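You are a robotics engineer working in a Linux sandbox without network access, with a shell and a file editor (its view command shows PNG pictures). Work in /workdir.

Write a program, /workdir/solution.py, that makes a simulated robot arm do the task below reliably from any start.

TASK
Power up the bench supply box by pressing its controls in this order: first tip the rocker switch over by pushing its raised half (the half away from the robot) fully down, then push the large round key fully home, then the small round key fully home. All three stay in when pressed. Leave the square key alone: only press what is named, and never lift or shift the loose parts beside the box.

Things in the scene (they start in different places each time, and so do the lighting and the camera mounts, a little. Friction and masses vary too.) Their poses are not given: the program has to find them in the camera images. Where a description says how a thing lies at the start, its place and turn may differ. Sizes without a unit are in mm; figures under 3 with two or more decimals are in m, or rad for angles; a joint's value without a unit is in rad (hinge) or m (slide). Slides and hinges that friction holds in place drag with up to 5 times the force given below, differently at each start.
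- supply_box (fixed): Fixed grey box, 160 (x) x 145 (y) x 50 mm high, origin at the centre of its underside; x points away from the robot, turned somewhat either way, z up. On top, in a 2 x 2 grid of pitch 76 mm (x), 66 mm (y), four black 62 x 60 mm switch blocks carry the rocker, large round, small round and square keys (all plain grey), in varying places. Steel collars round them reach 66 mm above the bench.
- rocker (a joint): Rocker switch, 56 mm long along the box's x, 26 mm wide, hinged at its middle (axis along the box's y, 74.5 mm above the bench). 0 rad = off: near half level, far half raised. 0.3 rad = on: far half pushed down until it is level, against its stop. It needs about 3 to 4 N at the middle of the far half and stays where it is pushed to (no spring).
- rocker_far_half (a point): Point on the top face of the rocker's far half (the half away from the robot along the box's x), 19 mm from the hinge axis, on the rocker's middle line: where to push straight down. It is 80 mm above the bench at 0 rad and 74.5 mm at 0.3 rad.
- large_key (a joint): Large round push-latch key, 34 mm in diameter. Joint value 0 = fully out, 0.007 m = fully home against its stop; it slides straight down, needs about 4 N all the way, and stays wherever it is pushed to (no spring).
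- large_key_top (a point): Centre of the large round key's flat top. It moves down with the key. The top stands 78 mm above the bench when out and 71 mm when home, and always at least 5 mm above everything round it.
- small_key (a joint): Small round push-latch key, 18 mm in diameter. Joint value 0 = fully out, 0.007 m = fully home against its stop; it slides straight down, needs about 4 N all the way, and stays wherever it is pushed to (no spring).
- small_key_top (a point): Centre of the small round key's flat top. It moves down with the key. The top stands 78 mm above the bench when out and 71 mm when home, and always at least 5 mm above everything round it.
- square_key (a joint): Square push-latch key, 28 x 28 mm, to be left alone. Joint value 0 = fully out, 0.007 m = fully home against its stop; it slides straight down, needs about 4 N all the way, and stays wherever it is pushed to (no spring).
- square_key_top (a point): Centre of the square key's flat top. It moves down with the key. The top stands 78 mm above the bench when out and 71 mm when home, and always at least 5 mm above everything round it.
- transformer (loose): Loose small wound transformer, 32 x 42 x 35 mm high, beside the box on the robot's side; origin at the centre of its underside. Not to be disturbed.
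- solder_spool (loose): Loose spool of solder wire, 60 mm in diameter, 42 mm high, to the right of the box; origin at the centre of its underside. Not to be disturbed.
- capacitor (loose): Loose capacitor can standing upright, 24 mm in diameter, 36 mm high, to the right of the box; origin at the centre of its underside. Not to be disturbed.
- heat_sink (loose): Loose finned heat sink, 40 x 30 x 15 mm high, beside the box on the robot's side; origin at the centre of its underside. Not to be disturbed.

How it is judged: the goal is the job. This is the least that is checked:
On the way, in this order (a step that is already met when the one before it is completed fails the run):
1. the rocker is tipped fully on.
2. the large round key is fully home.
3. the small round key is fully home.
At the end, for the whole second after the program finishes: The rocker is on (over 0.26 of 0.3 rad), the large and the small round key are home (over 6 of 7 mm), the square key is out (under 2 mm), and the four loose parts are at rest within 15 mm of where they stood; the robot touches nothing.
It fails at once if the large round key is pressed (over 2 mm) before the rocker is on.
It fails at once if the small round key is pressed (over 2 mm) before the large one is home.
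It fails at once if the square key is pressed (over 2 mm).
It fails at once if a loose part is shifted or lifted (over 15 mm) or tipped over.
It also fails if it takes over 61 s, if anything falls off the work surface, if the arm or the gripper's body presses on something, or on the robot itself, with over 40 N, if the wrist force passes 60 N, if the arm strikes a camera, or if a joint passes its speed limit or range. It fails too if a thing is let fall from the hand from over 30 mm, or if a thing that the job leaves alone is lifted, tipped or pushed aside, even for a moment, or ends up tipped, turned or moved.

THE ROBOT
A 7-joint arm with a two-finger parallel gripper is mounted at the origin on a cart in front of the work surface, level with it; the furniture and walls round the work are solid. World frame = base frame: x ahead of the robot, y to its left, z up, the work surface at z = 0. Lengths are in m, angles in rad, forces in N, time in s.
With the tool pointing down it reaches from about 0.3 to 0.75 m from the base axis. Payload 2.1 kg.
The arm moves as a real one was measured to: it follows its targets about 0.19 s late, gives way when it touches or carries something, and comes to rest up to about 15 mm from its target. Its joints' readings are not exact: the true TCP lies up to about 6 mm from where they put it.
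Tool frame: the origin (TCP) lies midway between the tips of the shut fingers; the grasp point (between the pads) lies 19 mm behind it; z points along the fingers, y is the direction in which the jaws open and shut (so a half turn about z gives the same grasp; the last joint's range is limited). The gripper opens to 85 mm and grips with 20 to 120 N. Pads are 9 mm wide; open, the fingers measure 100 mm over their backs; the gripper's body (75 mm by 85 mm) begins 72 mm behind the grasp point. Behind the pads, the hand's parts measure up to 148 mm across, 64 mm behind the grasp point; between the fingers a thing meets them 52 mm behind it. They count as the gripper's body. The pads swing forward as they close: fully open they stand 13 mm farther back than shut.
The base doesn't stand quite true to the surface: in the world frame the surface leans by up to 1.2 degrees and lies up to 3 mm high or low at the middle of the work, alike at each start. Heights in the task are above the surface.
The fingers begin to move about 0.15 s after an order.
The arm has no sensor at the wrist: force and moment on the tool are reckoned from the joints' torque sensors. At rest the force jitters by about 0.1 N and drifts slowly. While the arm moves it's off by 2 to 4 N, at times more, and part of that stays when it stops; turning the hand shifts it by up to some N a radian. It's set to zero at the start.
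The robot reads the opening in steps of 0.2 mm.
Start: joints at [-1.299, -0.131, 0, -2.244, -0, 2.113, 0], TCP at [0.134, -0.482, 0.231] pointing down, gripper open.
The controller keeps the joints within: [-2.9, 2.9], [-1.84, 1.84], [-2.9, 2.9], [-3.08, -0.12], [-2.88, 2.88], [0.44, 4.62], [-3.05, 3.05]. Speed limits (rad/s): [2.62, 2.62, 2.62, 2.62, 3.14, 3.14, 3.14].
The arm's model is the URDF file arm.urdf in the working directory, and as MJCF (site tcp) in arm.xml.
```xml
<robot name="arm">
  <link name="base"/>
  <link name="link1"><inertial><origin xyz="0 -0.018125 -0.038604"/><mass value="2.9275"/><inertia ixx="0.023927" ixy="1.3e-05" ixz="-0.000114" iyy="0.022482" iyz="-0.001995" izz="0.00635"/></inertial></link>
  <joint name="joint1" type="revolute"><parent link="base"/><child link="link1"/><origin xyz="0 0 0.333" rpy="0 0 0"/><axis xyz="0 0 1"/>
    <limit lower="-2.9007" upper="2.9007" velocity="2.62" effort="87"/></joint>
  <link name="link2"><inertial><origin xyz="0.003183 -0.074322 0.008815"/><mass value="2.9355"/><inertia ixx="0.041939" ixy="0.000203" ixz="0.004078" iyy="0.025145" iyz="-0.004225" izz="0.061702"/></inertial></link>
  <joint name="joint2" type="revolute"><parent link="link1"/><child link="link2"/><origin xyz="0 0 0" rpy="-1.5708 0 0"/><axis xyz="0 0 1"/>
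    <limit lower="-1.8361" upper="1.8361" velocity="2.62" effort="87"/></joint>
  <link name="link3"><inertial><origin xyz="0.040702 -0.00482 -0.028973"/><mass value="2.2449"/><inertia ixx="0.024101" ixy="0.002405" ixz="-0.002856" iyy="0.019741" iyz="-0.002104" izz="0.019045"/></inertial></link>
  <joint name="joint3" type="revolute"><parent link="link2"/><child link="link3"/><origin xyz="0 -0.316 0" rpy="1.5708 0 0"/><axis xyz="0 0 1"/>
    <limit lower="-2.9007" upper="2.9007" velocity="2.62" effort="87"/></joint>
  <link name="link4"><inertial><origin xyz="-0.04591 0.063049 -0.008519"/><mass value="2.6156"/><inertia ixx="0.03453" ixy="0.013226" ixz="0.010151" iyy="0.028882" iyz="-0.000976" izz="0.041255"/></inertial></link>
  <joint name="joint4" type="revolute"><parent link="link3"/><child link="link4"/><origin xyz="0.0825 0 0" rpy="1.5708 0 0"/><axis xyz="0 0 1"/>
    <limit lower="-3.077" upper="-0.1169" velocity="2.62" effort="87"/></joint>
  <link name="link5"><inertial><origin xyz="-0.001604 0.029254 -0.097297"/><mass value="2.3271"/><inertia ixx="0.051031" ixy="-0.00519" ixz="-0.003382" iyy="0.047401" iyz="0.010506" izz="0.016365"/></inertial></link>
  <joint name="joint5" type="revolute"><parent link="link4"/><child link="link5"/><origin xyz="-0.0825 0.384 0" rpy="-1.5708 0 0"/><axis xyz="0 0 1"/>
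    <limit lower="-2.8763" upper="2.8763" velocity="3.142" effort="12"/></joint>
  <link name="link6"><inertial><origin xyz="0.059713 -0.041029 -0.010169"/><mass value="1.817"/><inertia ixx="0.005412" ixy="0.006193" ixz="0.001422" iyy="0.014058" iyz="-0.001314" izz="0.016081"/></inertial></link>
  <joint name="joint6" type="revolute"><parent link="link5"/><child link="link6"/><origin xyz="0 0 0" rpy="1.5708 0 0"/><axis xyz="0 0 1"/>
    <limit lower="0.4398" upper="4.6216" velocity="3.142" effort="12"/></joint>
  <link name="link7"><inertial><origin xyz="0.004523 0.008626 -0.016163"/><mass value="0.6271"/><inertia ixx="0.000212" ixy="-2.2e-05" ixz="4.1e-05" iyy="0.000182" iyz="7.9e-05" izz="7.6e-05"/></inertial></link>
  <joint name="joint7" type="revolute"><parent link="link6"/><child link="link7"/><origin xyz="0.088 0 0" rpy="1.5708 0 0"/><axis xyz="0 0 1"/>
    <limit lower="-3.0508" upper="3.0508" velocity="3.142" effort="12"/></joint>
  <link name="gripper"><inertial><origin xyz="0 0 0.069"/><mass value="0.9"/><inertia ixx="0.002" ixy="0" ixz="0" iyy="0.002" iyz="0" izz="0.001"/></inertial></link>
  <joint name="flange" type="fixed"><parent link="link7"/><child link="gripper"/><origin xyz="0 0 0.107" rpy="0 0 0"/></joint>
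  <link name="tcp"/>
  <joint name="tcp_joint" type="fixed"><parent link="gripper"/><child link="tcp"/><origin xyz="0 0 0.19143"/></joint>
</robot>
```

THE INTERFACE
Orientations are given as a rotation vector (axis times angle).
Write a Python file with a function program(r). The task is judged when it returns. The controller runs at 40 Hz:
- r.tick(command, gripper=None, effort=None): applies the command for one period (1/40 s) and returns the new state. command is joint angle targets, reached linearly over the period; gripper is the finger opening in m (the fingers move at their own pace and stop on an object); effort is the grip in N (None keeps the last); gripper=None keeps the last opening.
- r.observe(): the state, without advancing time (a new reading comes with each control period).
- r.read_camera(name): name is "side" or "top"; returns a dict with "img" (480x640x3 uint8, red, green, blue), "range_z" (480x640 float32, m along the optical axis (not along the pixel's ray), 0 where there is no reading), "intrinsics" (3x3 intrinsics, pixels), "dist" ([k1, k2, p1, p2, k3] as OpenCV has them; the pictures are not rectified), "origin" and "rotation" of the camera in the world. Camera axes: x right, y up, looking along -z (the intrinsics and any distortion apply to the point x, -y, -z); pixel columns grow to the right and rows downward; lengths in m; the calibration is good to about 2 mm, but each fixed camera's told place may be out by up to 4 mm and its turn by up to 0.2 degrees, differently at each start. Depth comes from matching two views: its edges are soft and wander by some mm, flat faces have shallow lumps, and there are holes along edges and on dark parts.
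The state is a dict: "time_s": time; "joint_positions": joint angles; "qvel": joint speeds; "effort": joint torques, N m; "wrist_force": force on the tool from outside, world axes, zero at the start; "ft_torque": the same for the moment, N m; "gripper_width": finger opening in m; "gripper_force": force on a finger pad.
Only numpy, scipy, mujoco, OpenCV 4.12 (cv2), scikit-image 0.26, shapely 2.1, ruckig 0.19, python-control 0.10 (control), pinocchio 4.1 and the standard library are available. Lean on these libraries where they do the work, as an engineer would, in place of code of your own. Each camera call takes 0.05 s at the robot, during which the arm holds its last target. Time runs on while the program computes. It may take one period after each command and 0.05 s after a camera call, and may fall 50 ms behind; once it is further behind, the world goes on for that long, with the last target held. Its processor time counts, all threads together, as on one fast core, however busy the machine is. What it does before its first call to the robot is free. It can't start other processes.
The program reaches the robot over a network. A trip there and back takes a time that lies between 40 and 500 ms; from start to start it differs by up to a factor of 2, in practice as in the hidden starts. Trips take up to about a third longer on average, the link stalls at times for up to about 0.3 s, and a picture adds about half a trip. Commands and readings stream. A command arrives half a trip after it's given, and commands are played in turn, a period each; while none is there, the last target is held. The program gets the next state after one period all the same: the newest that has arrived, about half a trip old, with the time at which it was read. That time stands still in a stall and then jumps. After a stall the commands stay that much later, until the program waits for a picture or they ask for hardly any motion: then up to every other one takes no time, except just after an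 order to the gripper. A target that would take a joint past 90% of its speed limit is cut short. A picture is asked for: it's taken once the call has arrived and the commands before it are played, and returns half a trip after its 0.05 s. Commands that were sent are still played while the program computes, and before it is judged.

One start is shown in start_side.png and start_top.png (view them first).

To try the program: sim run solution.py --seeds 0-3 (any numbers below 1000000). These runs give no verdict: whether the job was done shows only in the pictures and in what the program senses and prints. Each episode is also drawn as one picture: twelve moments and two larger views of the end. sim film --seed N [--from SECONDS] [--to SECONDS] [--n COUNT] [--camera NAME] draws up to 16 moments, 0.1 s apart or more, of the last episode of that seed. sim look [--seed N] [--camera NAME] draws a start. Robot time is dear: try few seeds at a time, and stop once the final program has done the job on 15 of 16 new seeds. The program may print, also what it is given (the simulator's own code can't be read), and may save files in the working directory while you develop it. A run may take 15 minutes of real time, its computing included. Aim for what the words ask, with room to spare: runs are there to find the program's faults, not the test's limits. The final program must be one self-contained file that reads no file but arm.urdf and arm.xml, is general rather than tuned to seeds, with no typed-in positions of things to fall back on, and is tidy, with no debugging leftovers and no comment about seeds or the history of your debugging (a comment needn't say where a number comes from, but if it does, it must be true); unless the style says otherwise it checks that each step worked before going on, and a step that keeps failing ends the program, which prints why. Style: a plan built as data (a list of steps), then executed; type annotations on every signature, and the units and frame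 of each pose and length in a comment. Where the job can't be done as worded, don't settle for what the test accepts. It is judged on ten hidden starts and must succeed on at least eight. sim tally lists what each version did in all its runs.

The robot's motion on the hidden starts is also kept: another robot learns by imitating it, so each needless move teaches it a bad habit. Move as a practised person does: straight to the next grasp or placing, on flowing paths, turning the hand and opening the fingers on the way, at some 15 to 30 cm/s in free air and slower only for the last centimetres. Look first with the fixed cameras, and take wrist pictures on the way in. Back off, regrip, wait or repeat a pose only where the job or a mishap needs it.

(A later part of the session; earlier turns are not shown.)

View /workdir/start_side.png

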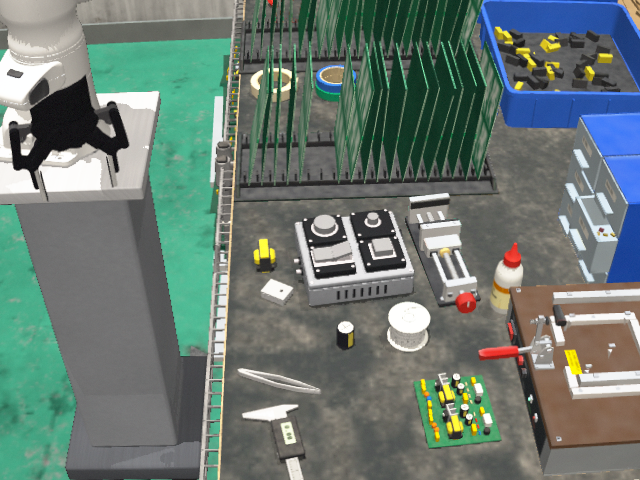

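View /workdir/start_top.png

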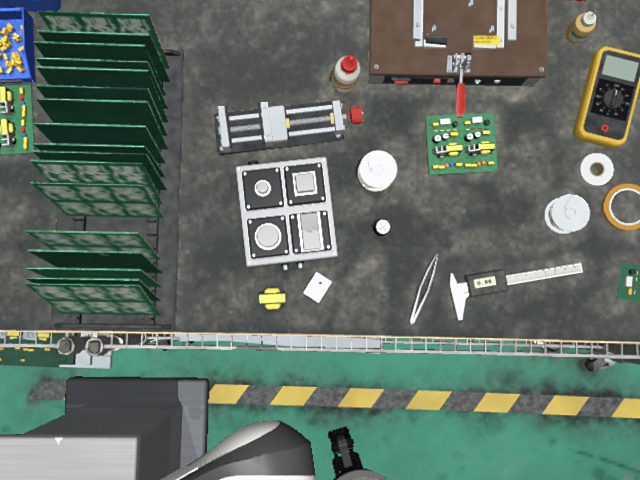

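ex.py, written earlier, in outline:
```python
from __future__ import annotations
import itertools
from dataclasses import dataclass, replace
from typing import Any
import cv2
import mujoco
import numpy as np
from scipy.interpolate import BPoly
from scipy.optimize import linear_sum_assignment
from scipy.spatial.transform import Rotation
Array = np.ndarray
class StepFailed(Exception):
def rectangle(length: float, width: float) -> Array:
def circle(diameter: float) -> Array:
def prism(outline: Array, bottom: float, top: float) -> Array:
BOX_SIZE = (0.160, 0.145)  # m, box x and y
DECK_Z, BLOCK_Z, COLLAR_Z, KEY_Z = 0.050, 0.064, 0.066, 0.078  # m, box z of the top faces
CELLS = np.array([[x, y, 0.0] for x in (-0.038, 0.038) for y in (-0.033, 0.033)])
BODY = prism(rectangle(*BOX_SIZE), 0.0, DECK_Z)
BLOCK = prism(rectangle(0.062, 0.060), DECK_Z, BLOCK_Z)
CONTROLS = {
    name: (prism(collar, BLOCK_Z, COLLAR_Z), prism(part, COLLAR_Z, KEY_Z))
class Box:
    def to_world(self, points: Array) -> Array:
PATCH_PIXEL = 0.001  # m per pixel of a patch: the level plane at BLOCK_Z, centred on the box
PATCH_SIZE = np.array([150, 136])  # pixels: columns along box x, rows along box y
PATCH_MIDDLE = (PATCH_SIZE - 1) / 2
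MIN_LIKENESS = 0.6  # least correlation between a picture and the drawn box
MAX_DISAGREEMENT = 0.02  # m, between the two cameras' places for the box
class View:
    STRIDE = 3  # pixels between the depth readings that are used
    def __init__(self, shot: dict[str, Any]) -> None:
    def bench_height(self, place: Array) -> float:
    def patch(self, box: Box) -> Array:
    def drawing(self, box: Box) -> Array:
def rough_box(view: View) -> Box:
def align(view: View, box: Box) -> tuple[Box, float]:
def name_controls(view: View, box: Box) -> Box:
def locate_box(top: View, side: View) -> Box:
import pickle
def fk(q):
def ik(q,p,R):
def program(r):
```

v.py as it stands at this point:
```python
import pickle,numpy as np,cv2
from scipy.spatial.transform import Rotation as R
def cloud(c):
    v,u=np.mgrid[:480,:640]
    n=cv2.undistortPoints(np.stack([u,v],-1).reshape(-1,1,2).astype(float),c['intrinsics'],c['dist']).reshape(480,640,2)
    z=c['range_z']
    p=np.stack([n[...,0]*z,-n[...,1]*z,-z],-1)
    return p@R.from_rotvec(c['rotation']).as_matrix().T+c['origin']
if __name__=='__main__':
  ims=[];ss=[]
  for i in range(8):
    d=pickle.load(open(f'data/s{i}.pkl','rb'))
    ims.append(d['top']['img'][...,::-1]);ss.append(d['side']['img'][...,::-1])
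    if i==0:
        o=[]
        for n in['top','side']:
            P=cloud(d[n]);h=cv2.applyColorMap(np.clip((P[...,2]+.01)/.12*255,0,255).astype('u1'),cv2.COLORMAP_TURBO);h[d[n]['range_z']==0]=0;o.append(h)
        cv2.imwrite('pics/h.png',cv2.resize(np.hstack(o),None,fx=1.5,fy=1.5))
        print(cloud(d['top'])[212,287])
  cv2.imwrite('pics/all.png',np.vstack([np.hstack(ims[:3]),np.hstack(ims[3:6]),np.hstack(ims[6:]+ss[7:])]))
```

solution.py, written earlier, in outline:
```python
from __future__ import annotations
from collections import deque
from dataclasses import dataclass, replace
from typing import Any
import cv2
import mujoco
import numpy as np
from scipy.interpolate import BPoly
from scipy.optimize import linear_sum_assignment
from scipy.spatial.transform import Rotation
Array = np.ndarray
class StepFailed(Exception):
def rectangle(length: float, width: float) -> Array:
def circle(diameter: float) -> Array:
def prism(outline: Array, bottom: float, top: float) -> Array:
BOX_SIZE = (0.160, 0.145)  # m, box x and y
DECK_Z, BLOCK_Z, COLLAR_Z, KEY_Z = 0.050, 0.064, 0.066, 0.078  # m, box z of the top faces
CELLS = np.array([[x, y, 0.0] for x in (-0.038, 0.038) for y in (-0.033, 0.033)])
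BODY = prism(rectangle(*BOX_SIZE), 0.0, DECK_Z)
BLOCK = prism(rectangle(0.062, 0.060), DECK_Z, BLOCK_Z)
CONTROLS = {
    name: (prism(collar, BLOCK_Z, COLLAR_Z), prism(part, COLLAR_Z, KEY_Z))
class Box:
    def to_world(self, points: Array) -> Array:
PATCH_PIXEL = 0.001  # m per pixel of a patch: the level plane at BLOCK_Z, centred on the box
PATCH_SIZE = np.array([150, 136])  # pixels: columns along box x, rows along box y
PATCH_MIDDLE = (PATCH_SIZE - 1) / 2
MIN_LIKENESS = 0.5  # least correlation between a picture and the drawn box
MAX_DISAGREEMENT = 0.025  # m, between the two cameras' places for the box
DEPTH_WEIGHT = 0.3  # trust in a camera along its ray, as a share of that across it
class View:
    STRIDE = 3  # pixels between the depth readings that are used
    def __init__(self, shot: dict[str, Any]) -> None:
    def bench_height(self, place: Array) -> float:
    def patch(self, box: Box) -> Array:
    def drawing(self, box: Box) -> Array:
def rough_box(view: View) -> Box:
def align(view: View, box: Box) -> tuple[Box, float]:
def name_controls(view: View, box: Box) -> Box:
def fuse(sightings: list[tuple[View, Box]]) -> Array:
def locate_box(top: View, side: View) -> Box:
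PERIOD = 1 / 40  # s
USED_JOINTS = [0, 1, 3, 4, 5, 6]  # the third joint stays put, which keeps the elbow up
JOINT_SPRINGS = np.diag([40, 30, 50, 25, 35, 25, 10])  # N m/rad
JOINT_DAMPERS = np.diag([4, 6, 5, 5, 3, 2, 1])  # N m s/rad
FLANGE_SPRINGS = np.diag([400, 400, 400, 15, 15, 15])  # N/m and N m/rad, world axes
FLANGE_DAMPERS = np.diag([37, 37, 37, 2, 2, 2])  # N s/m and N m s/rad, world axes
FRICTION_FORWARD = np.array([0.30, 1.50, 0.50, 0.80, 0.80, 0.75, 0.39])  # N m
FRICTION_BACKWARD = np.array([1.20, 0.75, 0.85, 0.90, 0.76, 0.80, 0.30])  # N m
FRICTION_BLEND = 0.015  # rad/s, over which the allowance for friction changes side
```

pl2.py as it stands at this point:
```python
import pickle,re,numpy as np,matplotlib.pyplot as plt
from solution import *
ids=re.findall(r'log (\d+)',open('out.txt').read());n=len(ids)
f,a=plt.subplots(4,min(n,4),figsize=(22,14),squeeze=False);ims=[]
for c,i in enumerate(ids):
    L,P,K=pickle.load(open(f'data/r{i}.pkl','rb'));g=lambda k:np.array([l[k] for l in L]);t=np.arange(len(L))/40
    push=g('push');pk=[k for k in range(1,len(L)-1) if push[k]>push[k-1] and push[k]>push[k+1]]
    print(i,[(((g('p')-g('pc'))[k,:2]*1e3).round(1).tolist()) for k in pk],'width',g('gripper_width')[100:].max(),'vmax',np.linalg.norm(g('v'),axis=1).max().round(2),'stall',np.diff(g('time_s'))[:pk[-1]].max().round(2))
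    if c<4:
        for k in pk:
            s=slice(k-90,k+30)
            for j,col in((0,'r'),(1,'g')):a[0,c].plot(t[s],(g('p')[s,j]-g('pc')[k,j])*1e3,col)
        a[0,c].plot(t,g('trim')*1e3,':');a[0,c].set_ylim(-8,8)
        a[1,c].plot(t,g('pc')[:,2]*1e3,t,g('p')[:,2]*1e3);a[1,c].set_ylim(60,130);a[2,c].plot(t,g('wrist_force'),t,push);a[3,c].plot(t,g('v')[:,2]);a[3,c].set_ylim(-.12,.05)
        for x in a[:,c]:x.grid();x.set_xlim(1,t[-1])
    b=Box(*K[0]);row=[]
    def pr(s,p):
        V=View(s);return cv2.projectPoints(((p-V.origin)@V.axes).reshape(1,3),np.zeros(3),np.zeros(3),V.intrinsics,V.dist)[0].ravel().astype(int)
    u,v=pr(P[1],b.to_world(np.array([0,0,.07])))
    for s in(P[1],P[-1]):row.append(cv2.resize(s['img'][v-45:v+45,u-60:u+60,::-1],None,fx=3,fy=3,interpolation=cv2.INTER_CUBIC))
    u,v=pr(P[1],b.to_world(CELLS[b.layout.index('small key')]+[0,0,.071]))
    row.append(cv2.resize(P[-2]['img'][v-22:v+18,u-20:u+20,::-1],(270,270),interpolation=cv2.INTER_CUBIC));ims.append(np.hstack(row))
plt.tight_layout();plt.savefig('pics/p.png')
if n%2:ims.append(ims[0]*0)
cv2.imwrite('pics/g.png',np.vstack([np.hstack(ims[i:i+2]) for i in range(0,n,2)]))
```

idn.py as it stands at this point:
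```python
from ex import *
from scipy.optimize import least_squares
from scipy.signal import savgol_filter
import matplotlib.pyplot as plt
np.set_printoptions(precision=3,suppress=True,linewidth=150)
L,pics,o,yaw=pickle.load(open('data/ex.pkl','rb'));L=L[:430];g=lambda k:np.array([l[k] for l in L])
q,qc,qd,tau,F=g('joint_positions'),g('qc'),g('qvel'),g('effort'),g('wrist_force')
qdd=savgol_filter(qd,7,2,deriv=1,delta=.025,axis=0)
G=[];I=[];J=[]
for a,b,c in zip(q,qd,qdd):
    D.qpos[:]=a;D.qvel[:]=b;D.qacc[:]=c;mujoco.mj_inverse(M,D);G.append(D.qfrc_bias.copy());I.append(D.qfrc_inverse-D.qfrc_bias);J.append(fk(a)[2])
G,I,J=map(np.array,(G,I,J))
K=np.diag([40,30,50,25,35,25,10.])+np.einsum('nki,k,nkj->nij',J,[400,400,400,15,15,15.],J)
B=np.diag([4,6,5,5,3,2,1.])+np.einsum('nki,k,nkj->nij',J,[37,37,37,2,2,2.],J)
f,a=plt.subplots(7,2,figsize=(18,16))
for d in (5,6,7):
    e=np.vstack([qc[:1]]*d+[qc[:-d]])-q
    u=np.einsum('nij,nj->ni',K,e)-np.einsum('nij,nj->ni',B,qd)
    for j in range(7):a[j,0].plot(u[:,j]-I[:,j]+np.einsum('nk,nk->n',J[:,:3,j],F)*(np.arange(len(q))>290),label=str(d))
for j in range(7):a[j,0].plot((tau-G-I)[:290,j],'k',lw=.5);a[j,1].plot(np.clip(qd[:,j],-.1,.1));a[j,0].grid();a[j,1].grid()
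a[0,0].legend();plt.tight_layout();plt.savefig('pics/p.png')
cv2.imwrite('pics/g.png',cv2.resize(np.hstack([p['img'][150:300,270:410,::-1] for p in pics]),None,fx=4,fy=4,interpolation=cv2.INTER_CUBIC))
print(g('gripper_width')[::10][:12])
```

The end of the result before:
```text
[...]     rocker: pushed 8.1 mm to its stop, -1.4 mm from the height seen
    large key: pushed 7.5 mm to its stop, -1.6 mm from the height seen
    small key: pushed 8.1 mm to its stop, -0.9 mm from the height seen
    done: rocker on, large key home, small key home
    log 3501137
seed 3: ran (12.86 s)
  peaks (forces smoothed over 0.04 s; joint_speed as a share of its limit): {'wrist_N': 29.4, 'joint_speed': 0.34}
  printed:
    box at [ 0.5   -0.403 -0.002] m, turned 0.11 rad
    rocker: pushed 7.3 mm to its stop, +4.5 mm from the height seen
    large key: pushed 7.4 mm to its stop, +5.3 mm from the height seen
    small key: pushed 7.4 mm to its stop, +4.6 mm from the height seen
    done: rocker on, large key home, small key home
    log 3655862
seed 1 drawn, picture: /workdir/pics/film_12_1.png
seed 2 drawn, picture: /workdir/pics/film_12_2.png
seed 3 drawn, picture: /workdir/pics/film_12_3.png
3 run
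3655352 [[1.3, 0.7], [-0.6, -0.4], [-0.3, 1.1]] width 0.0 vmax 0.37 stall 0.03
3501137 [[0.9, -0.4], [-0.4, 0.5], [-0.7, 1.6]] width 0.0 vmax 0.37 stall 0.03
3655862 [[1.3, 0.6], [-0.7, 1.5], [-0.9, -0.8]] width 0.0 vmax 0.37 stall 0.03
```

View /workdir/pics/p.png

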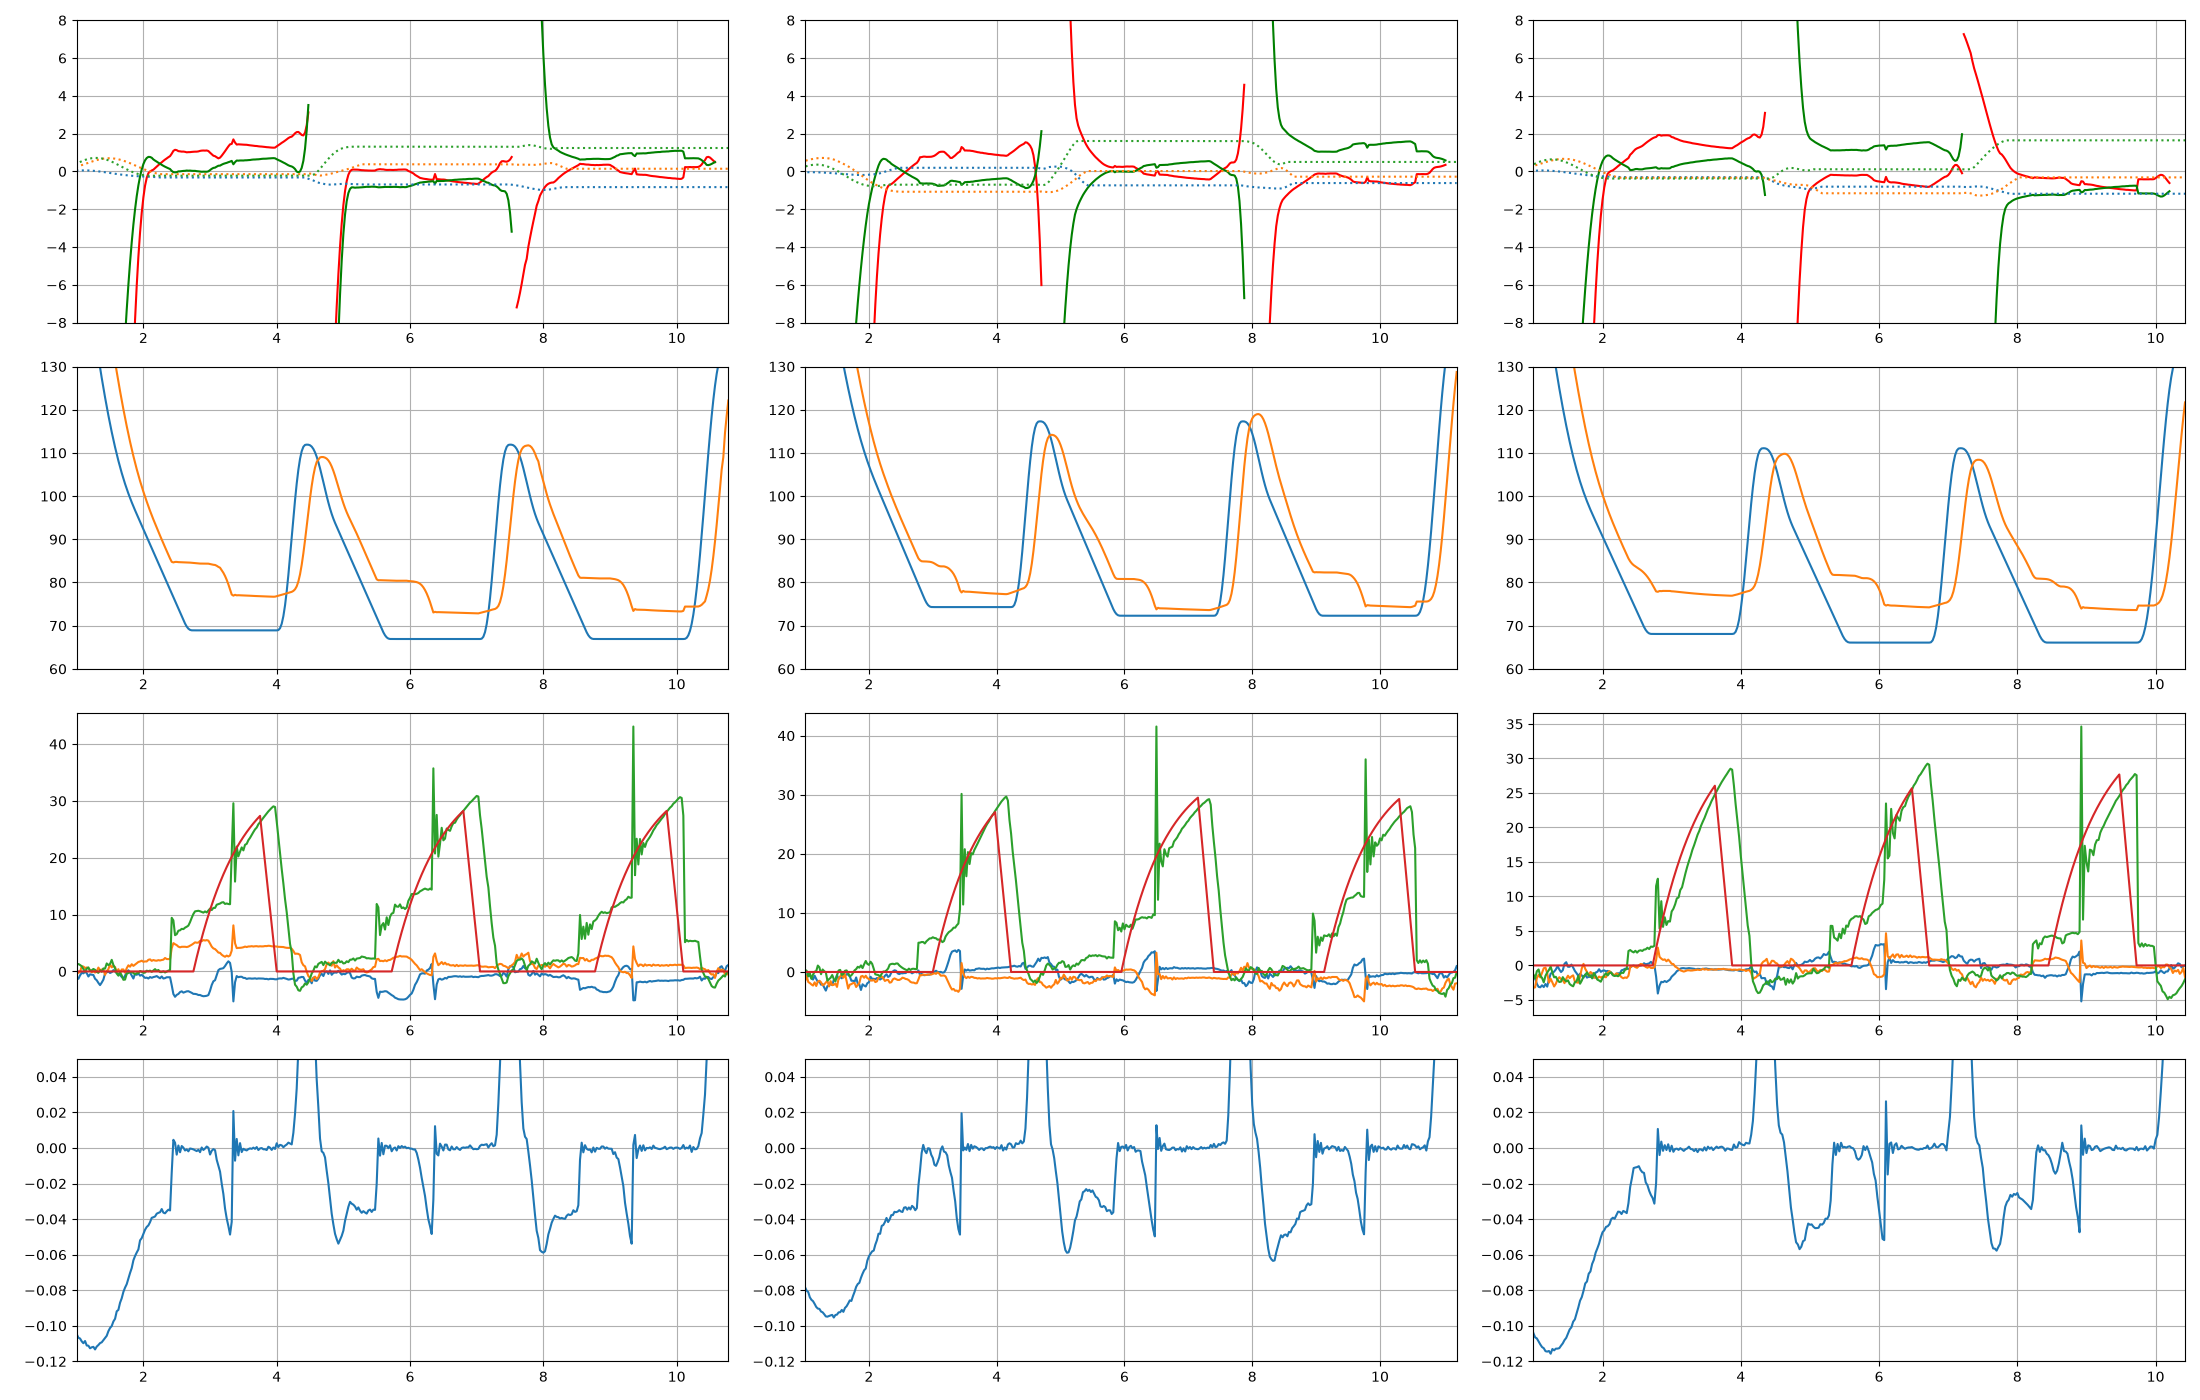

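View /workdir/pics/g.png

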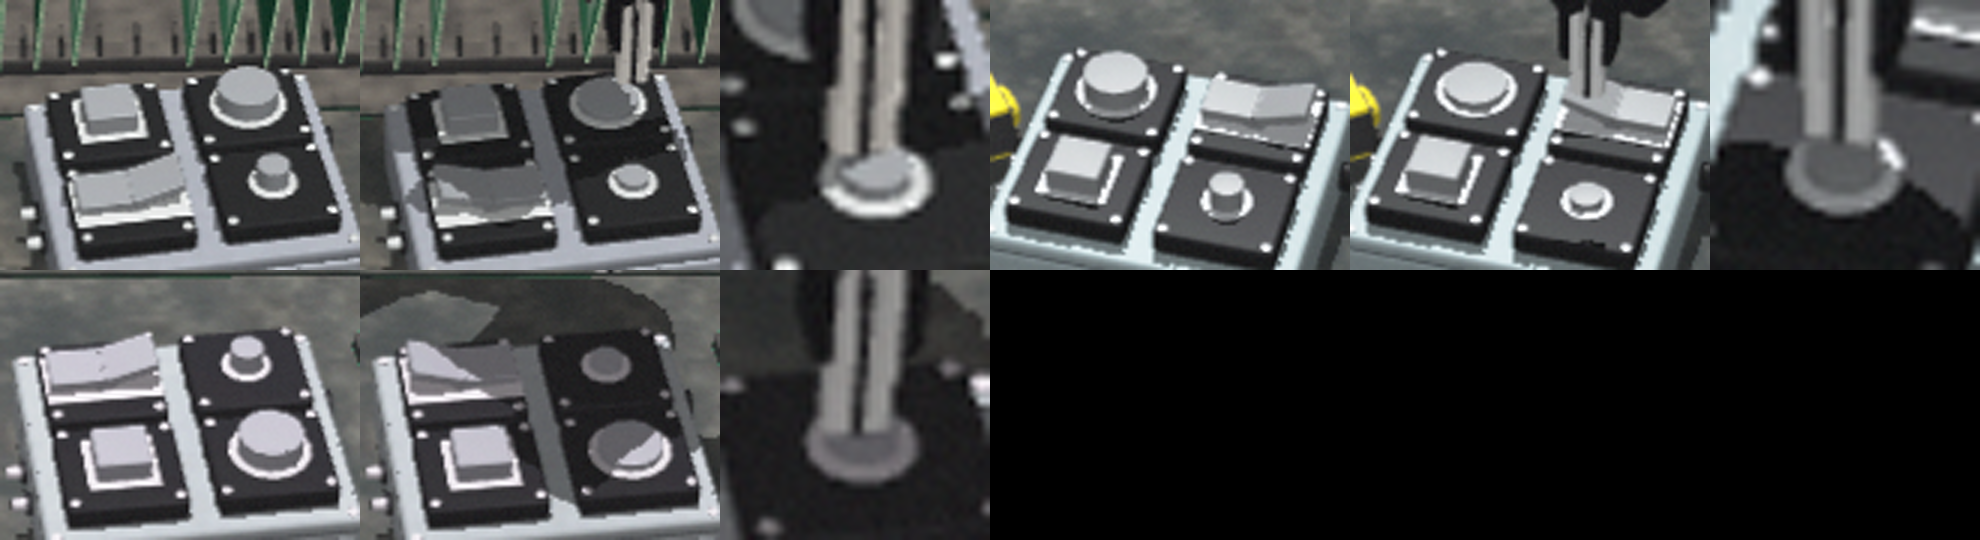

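```bash
cd /workdir; cat > bias.py <<'E'
import pickle,re
from solution import *
from ex import fk
from v import cloud
np.set_printoptions(precision=1,suppress=True)
rows=[]
for i in re.findall(r'log (\d+)',open('out.txt').read()):
    L,P,K=pickle.load(open(f'data/r{i}.pkl','rb'));b=Box(*K[0]);S=View(P[1]);T=View(P[0]);bs=align(S,b)[0];bt=align(T,b)[0]
    print(i,'side-fused',(bs.origin-b.origin)*1e3,'top-fused',(bt.origin-b.origin)*1e3)
    k=np.argmax(np.diff([l['time_s'] for l in L]))+1
    pr=lambda p:cv2.projectPoints(((p-S.origin)@S.axes).reshape(-1,3),np.zeros(3),np.zeros(3),S.intrinsics,S.dist)[0].reshape(-1,2)
    row=[]
    for pic,l,w,dz in((P[1],L[0],.1,-.013),(P[-2],L[k],.015,0)):
        p,R,_=fk(l['joint_positions']);Z=12;W=55 if dz else 25
        c=pr(p)[0].astype(int)-[W,32];c[0]=max(c[0],0)
        im=cv2.resize(pic['img'][c[1]:c[1]+48,c[0]:c[0]+2*W,::-1],None,fx=Z,fy=Z,interpolation=cv2.INTER_CUBIC)
        dr=lambda X,col:cv2.polylines(im,[np.rint((pr(X)-c+.5)*Z).astype('i4')],True,col)
        for z in(0,-.038):dr(p+R.apply(np.c_[rectangle(.009,w),[z+dz]*4]),(0,0,255))
        if not dz:
            cell=CELLS[b.layout.index('small key')]
            dr(bs.to_world(cell+np.c_[circle(.018),[.071]*24]),(0,255,0));dr(bs.to_world(cell+np.c_[circle(.026),[.066]*24]),(255,255,0))
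            C=cloud(pic)
            for z in(-.02,-.03,-.1,-.12):
                u,v=np.rint(pr(p+R.apply([.0045 if z>-.05 else .03,0,z]))[0]).astype(int);X=C[v-1:v+2,u-2:u+3][pic['range_z'][v-1:v+2,u-2:u+3]>0]
                print('   ',z,R.inv().apply(np.median(X,0)-p-(bs.origin-b.origin))*1e3)
        row.append(im)
    rows.append(np.hstack(row))
cv2.imwrite('pics/g.png',np.vstack(rows[:3]))
E
python bias.py
```

View /workdir/pics/g.png

```text
3655352 side-fused [ 2.5 -3.8  0.3] top-fused [-2.8  2.2  3.5]
    -0.02 [ -1.6   1.  -17.6]
    -0.03 [  0.2   1.7 -29.1]
    -0.1 [nan nan nan]
    -0.12 [   6.6   -2.3 -103.8]
3501137 side-fused [-0.5  2.1 -1.5] top-fused [ 0.5 -0.8  0.7]
    -0.02 [ -2.6   0.3 -12.5]
    -0.03 [ -0.2  -0.2 -25. ]
    -0.1 [  4.1   6.7 -76. ]
    -0.12 [   7.2    5.7 -100. ]
3655862 side-fused [ 1.1  3.4 -2. ] top-fused [-1.  -1.5  0.5]
    -0.02 [  5.5   1.  -19.8]
    -0.03 [  5.8   0.4 -32. ]
    -0.1 [ 12.6  -1.4 -85.2]
    -0.12 [  13.6   -3.3 -106.9]
numpy/_core/fromnumeric.py:3860: RuntimeWarning: Mean of empty slice.
  return _methods._mean(a, axis=axis, dtype=dtype,
numpy/_core/_methods.py:136: RuntimeWarning: invalid value encountered in divide
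  ret = um.true_divide(
```

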